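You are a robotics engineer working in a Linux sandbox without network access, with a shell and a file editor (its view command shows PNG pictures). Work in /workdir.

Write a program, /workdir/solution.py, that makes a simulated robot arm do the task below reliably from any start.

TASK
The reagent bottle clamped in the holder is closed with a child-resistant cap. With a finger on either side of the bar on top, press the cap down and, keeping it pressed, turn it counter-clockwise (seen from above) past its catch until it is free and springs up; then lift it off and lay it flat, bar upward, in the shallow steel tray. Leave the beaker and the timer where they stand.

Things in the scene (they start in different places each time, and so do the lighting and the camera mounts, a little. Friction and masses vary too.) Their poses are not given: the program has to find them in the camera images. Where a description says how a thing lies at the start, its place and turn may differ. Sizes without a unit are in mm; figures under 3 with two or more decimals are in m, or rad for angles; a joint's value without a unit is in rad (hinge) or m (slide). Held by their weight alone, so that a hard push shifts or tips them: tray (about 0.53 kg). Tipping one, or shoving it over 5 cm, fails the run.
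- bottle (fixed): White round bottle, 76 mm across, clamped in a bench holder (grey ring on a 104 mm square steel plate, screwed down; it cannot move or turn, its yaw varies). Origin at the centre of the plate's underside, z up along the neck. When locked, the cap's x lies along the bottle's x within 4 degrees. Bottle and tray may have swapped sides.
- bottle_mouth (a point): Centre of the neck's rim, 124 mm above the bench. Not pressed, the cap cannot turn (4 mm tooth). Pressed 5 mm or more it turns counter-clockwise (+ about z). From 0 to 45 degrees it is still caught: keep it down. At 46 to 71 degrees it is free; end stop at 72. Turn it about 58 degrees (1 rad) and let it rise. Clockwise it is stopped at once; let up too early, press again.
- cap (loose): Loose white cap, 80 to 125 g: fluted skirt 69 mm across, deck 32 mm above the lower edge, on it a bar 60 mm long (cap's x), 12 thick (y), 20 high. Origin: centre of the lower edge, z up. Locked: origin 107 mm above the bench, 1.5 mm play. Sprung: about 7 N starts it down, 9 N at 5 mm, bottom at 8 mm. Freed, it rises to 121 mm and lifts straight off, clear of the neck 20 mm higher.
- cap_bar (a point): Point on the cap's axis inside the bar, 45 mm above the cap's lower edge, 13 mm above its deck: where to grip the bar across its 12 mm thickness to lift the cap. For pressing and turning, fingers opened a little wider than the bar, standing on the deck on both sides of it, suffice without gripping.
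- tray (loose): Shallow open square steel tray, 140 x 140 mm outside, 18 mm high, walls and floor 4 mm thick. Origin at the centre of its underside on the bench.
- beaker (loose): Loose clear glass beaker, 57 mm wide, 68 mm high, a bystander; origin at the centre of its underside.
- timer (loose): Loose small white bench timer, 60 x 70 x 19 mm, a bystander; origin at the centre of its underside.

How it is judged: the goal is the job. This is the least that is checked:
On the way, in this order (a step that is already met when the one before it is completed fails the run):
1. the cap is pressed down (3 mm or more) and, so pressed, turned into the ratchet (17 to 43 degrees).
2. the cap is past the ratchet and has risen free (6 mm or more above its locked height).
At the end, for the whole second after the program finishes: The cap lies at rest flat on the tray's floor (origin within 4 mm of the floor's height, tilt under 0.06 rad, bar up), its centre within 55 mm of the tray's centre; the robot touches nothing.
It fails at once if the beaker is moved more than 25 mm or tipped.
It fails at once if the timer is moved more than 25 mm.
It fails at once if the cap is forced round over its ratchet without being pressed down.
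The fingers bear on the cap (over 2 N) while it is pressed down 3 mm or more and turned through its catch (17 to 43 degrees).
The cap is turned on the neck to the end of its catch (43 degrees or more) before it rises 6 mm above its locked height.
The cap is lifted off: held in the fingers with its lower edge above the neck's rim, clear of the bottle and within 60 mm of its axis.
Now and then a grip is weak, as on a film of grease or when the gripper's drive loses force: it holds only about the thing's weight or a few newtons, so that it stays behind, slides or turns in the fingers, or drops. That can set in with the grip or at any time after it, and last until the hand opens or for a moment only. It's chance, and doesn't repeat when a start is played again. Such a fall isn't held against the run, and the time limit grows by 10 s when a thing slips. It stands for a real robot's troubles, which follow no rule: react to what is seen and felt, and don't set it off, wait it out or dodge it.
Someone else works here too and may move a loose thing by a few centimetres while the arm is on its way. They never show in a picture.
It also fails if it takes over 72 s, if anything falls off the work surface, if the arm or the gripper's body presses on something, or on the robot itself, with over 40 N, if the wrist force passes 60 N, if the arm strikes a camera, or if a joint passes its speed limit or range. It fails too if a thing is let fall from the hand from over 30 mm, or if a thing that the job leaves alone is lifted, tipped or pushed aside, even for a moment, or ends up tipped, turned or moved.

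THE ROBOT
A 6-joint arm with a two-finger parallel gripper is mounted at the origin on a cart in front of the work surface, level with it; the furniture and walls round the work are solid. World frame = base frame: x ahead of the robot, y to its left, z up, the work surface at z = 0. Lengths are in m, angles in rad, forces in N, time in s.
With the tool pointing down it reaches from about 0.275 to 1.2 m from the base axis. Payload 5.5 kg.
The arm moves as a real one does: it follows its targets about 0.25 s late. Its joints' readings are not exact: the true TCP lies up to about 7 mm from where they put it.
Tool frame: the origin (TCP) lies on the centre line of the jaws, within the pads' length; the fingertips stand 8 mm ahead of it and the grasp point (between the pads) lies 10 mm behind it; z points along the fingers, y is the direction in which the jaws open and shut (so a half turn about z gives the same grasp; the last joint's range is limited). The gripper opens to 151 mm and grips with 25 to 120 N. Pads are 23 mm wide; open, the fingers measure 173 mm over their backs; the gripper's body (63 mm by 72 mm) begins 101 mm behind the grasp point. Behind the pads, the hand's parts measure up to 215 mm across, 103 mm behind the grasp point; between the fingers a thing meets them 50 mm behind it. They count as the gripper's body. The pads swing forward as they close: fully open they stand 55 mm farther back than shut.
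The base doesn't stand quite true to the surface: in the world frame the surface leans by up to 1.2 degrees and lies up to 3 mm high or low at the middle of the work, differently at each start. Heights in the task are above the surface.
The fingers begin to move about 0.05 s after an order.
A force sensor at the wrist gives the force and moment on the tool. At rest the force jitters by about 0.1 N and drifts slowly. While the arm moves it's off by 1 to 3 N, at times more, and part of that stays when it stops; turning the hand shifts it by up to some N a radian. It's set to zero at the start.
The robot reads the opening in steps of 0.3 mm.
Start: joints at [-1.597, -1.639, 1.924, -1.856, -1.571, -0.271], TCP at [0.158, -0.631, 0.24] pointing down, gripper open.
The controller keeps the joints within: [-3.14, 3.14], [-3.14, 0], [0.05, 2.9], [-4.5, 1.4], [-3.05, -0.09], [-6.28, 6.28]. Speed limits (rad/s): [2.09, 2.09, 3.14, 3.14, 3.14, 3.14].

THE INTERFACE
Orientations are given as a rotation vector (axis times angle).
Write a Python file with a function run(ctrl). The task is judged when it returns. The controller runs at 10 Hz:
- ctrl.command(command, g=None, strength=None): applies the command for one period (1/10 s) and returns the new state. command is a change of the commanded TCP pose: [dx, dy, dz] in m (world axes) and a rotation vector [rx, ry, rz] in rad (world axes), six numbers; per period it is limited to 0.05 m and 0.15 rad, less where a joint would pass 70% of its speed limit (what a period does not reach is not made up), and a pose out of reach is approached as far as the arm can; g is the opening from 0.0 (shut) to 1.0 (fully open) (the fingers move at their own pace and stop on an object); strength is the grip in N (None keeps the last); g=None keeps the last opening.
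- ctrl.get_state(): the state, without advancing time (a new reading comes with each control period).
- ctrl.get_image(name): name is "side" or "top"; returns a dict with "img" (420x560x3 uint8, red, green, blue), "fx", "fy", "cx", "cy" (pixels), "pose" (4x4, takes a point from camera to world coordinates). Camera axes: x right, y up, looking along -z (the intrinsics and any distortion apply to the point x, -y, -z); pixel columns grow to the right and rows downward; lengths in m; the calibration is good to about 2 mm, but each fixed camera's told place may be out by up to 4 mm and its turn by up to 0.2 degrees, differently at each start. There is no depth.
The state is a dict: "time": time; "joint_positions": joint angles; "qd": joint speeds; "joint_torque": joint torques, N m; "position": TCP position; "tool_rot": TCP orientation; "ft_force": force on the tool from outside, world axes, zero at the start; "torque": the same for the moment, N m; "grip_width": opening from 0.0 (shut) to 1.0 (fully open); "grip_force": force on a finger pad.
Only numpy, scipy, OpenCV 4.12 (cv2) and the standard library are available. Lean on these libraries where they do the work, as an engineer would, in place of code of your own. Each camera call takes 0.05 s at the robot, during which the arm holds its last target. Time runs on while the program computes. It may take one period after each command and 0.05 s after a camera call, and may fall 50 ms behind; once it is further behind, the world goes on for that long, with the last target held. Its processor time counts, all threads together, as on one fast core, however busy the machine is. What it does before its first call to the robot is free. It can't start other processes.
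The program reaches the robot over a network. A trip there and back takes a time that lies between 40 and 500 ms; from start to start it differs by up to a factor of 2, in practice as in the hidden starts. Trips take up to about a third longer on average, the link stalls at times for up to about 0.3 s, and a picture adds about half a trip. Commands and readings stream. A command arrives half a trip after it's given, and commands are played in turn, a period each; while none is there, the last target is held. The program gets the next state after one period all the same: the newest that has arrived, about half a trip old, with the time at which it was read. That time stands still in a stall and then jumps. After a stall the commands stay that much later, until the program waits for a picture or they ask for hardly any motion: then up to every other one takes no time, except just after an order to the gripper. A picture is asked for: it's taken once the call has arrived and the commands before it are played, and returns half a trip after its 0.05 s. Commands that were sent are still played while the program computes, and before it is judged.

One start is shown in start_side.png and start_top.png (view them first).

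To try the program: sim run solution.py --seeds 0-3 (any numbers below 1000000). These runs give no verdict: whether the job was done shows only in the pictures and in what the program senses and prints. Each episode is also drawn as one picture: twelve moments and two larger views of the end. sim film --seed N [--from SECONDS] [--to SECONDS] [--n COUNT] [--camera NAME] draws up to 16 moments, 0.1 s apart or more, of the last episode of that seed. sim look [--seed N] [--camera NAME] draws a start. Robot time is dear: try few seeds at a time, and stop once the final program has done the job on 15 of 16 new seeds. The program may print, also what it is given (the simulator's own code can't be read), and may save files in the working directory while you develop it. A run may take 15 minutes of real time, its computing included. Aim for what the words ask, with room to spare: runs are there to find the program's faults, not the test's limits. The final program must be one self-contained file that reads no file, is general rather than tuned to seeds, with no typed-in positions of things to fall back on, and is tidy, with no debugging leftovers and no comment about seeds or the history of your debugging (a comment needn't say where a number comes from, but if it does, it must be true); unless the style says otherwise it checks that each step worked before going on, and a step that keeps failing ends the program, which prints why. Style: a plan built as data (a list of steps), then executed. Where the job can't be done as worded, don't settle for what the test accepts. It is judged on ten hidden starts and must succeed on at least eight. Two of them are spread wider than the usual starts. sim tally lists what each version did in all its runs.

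View /workdir/start_side.png

View /workdir/start_top.png

```bash
cd /workdir; ls -la; sim --help; sim run --help; sim look --help; sim film --help; nproc; python3 -c "import matplotlib; print(1)"
```

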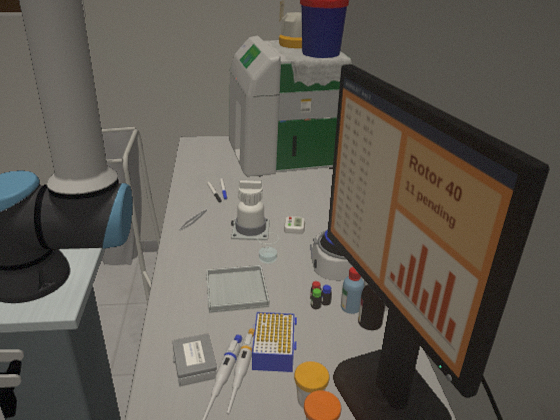

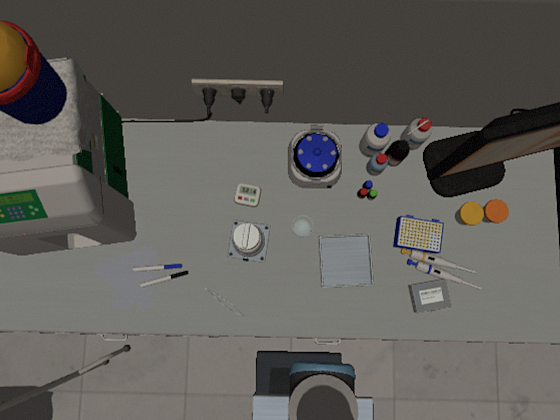

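```text
total 724
drwxr-xr-x  3 agent agent   4096 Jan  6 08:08 .
drwxr-xr-x 23 root  root    4096 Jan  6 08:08 ..
drwxr-xr-x  2 agent agent   4096 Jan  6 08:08 pics
-rw-r--r--  1 agent agent 385707 Jan  1  1970 start_side.png
-rw-r--r--  1 agent agent 338766 Jan  1  1970 start_top.png
usage: sim [-h] {run,look,film,tally} ...

positional arguments:
  {run,look,film,tally}

options:
  -h, --help            show this help message and exit
usage: sim run [-h] [--seeds SEEDS] [--film] program

positional arguments:
  program

options:
  -h, --help     show this help message and exit
  --seeds SEEDS
  --film
usage: sim look [-h] [--seed SEED] [--camera CAMERA]

options:
  -h, --help       show this help message and exit
  --seed SEED
  --camera CAMERA
usage: sim film [-h] [--seed SEED] [--from START] [--to STOP] [--n N]
                [--camera CAMERA]

options:
  -h, --help       show this help message and exit
  --seed SEED
  --from START
  --to STOP
  --n N
  --camera CAMERA
4
Traceback (most recent call last):
  File "<string>", line 1, in <module>
    import matplotlib; print(1)
    ^^^^^^^^^^^^^^^^^
ModuleNotFoundError: No module named 'matplotlib'
```

```bash
cd /workdir; mkdir -p data; cat > grab.py <<'E'
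import numpy as np, pickle, time, glob
def run(ctrl):
    s=ctrl.get_state(); 
    d={'s':s}
    for n in ('top','side'):
        d[n]=[ctrl.get_image(n) for _ in range(2)]
    k=len(glob.glob('/workdir/data/g*.pkl'))
    print(k,s, ctrl.get_state()['time'])
    for n in ('top','side'): print({a:b for a,b in d[n][0].items() if a!='img'})
    pickle.dump(d,open('/workdir/data/g%d.pkl'%int(abs(d['top'][0]['pose'][0,3])*1e6),'wb'))
E
sim run grab.py --seeds 0-1; sim look --seed 2; ls pics data; sim tally
```

```text
seed 0: ran (1.94 s)
  peaks (forces smoothed over 0.04 s; joint_speed as a share of its limit): {'wrist_N': 0.05, 'joint_speed': 0.0}
  printed:
    0 {'time': 0.0, 'joint_positions': array([-1.59701368, -1.63870734,  1.92422581, -1.85629478, -1.5708001 ,
           -0.27103523]), 'qd': array([ 0.00163234, -0.00050187, -0.00042561, -0.00058792,  0.0002258 ,
           -0.00028561]), 'joint_torque': array([-3.15371080e-01, -3.97404921e+01, -4.72332404e+01, -4.56634383e+00,
           -2.32277717e-03,  9.67035812e-03]), 'position': array([ 0.15752125, -0.63062423,  0.23999761]), 'tool_rot': array([-2.47605406e+00,  1.93356502e+00,  2.34601383e-05]), 'ft_force': array([0., 0., 0.]), 'torque': array([-3.72108151e-05, -5.23568056e-04,  3.16711762e-04]), 'grip_force': 0.0, 'grip_width': 0.9990716180371354} 0.6167
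    {'fx': 516.5721213339507, 'fy': 516.5721213339507, 'cx': 279.1909197272849, 'cy': 206.05388581857014, 'pose': array([[ 0.00404077,  0.98826382, -0.15270328,  0.43451016],
           [-0.99995321,  0.002651  , -0.00930364,  0.10993214],
           [-0.00878963,  0.15273373,  0.98822829,  1.42407332],
           [ 0.        ,  0.        ,  0.        ,  1.        ]])}
    {'fx': 499.44303595423276, 'fy': 499.44303595423276, 'cx': 275.27945592166276, 'cy': 202.85775045364664, 'pose': array([[ 0.99154625,  0.08095091, -0.1014051 ,  0.48702616],
           [-0.12803743,  0.48373   , -0.86580119, -1.03523183],
           [-0.02103471,  0.87146557,  0.49000541,  0.75798881],
           [ 0.        ,  0.        ,  0.        ,  1.        ]])}
seed 1: ran (2.06 s)
  peaks (forces smoothed over 0.04 s; joint_speed as a share of its limit): {'wrist_N': 0.04, 'joint_speed': 0.0}
  printed:
    1 {'time': 0.0, 'joint_positions': array([-1.59699723, -1.63869226,  1.92420298, -1.85631113, -1.57079526,
           -0.27099185]), 'qd': array([-0.0001125 ,  0.00037032, -0.00106298, -0.00015107,  0.00143933,
            0.00087792]), 'joint_torque': array([ 7.69027915e-01, -4.08155835e+01, -4.70140713e+01, -4.52217705e+00,
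            7.46664532e-02,  2.29383666e-02]), 'position': array([ 0.157533  , -0.63064159,  0.24000537]), 'tool_rot': array([ 2.47603686e+00, -1.93360525e+00,  5.16595612e-06]), 'ft_force': array([0., 0., 0.]), 'torque': array([0.00606845, 0.0040454 , 0.00228666]), 'grip_force': 0.0, 'grip_width': 0.9990716180371354} 0.7083
    {'fx': 516.5721213339507, 'fy': 516.5721213339507, 'cx': 279.1909197272849, 'cy': 206.05388581857014, 'pose': array([[-0.01913216,  0.99349387, -0.11226704,  0.45977897],
           [-0.99979325, -0.01823739,  0.00899169,  0.11589333],
           [ 0.00688573,  0.11241586,  0.99363739,  1.42114824],
           [ 0.        ,  0.        ,  0.        ,  1.        ]])}
    {'fx': 499.44303595423276, 'fy': 499.44303595423276, 'cx': 275.27945592166276, 'cy': 202.85775045364664, 'pose': array([[ 0.99368204,  0.07956797, -0.07915143,  0.51742252],
           [-0.10924326,  0.5240509 , -0.84465174, -1.02065491],
           [-0.02572785,  0.84796202,  0.52943223,  0.79392575],
           [ 0.        ,  0.        ,  0.        ,  1.        ]])}
2 run
picture: /workdir/pics/look_1.png
data:
g434510.pkl
g459778.pkl

pics:
look_1.png
version 1, grab.py: 2 runs, on seeds 0-1; peak wrist force 0 N, highest fall 0 mm, largest shift of a thing to be left alone 0 mm
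The program as it stands hasn't run.
```

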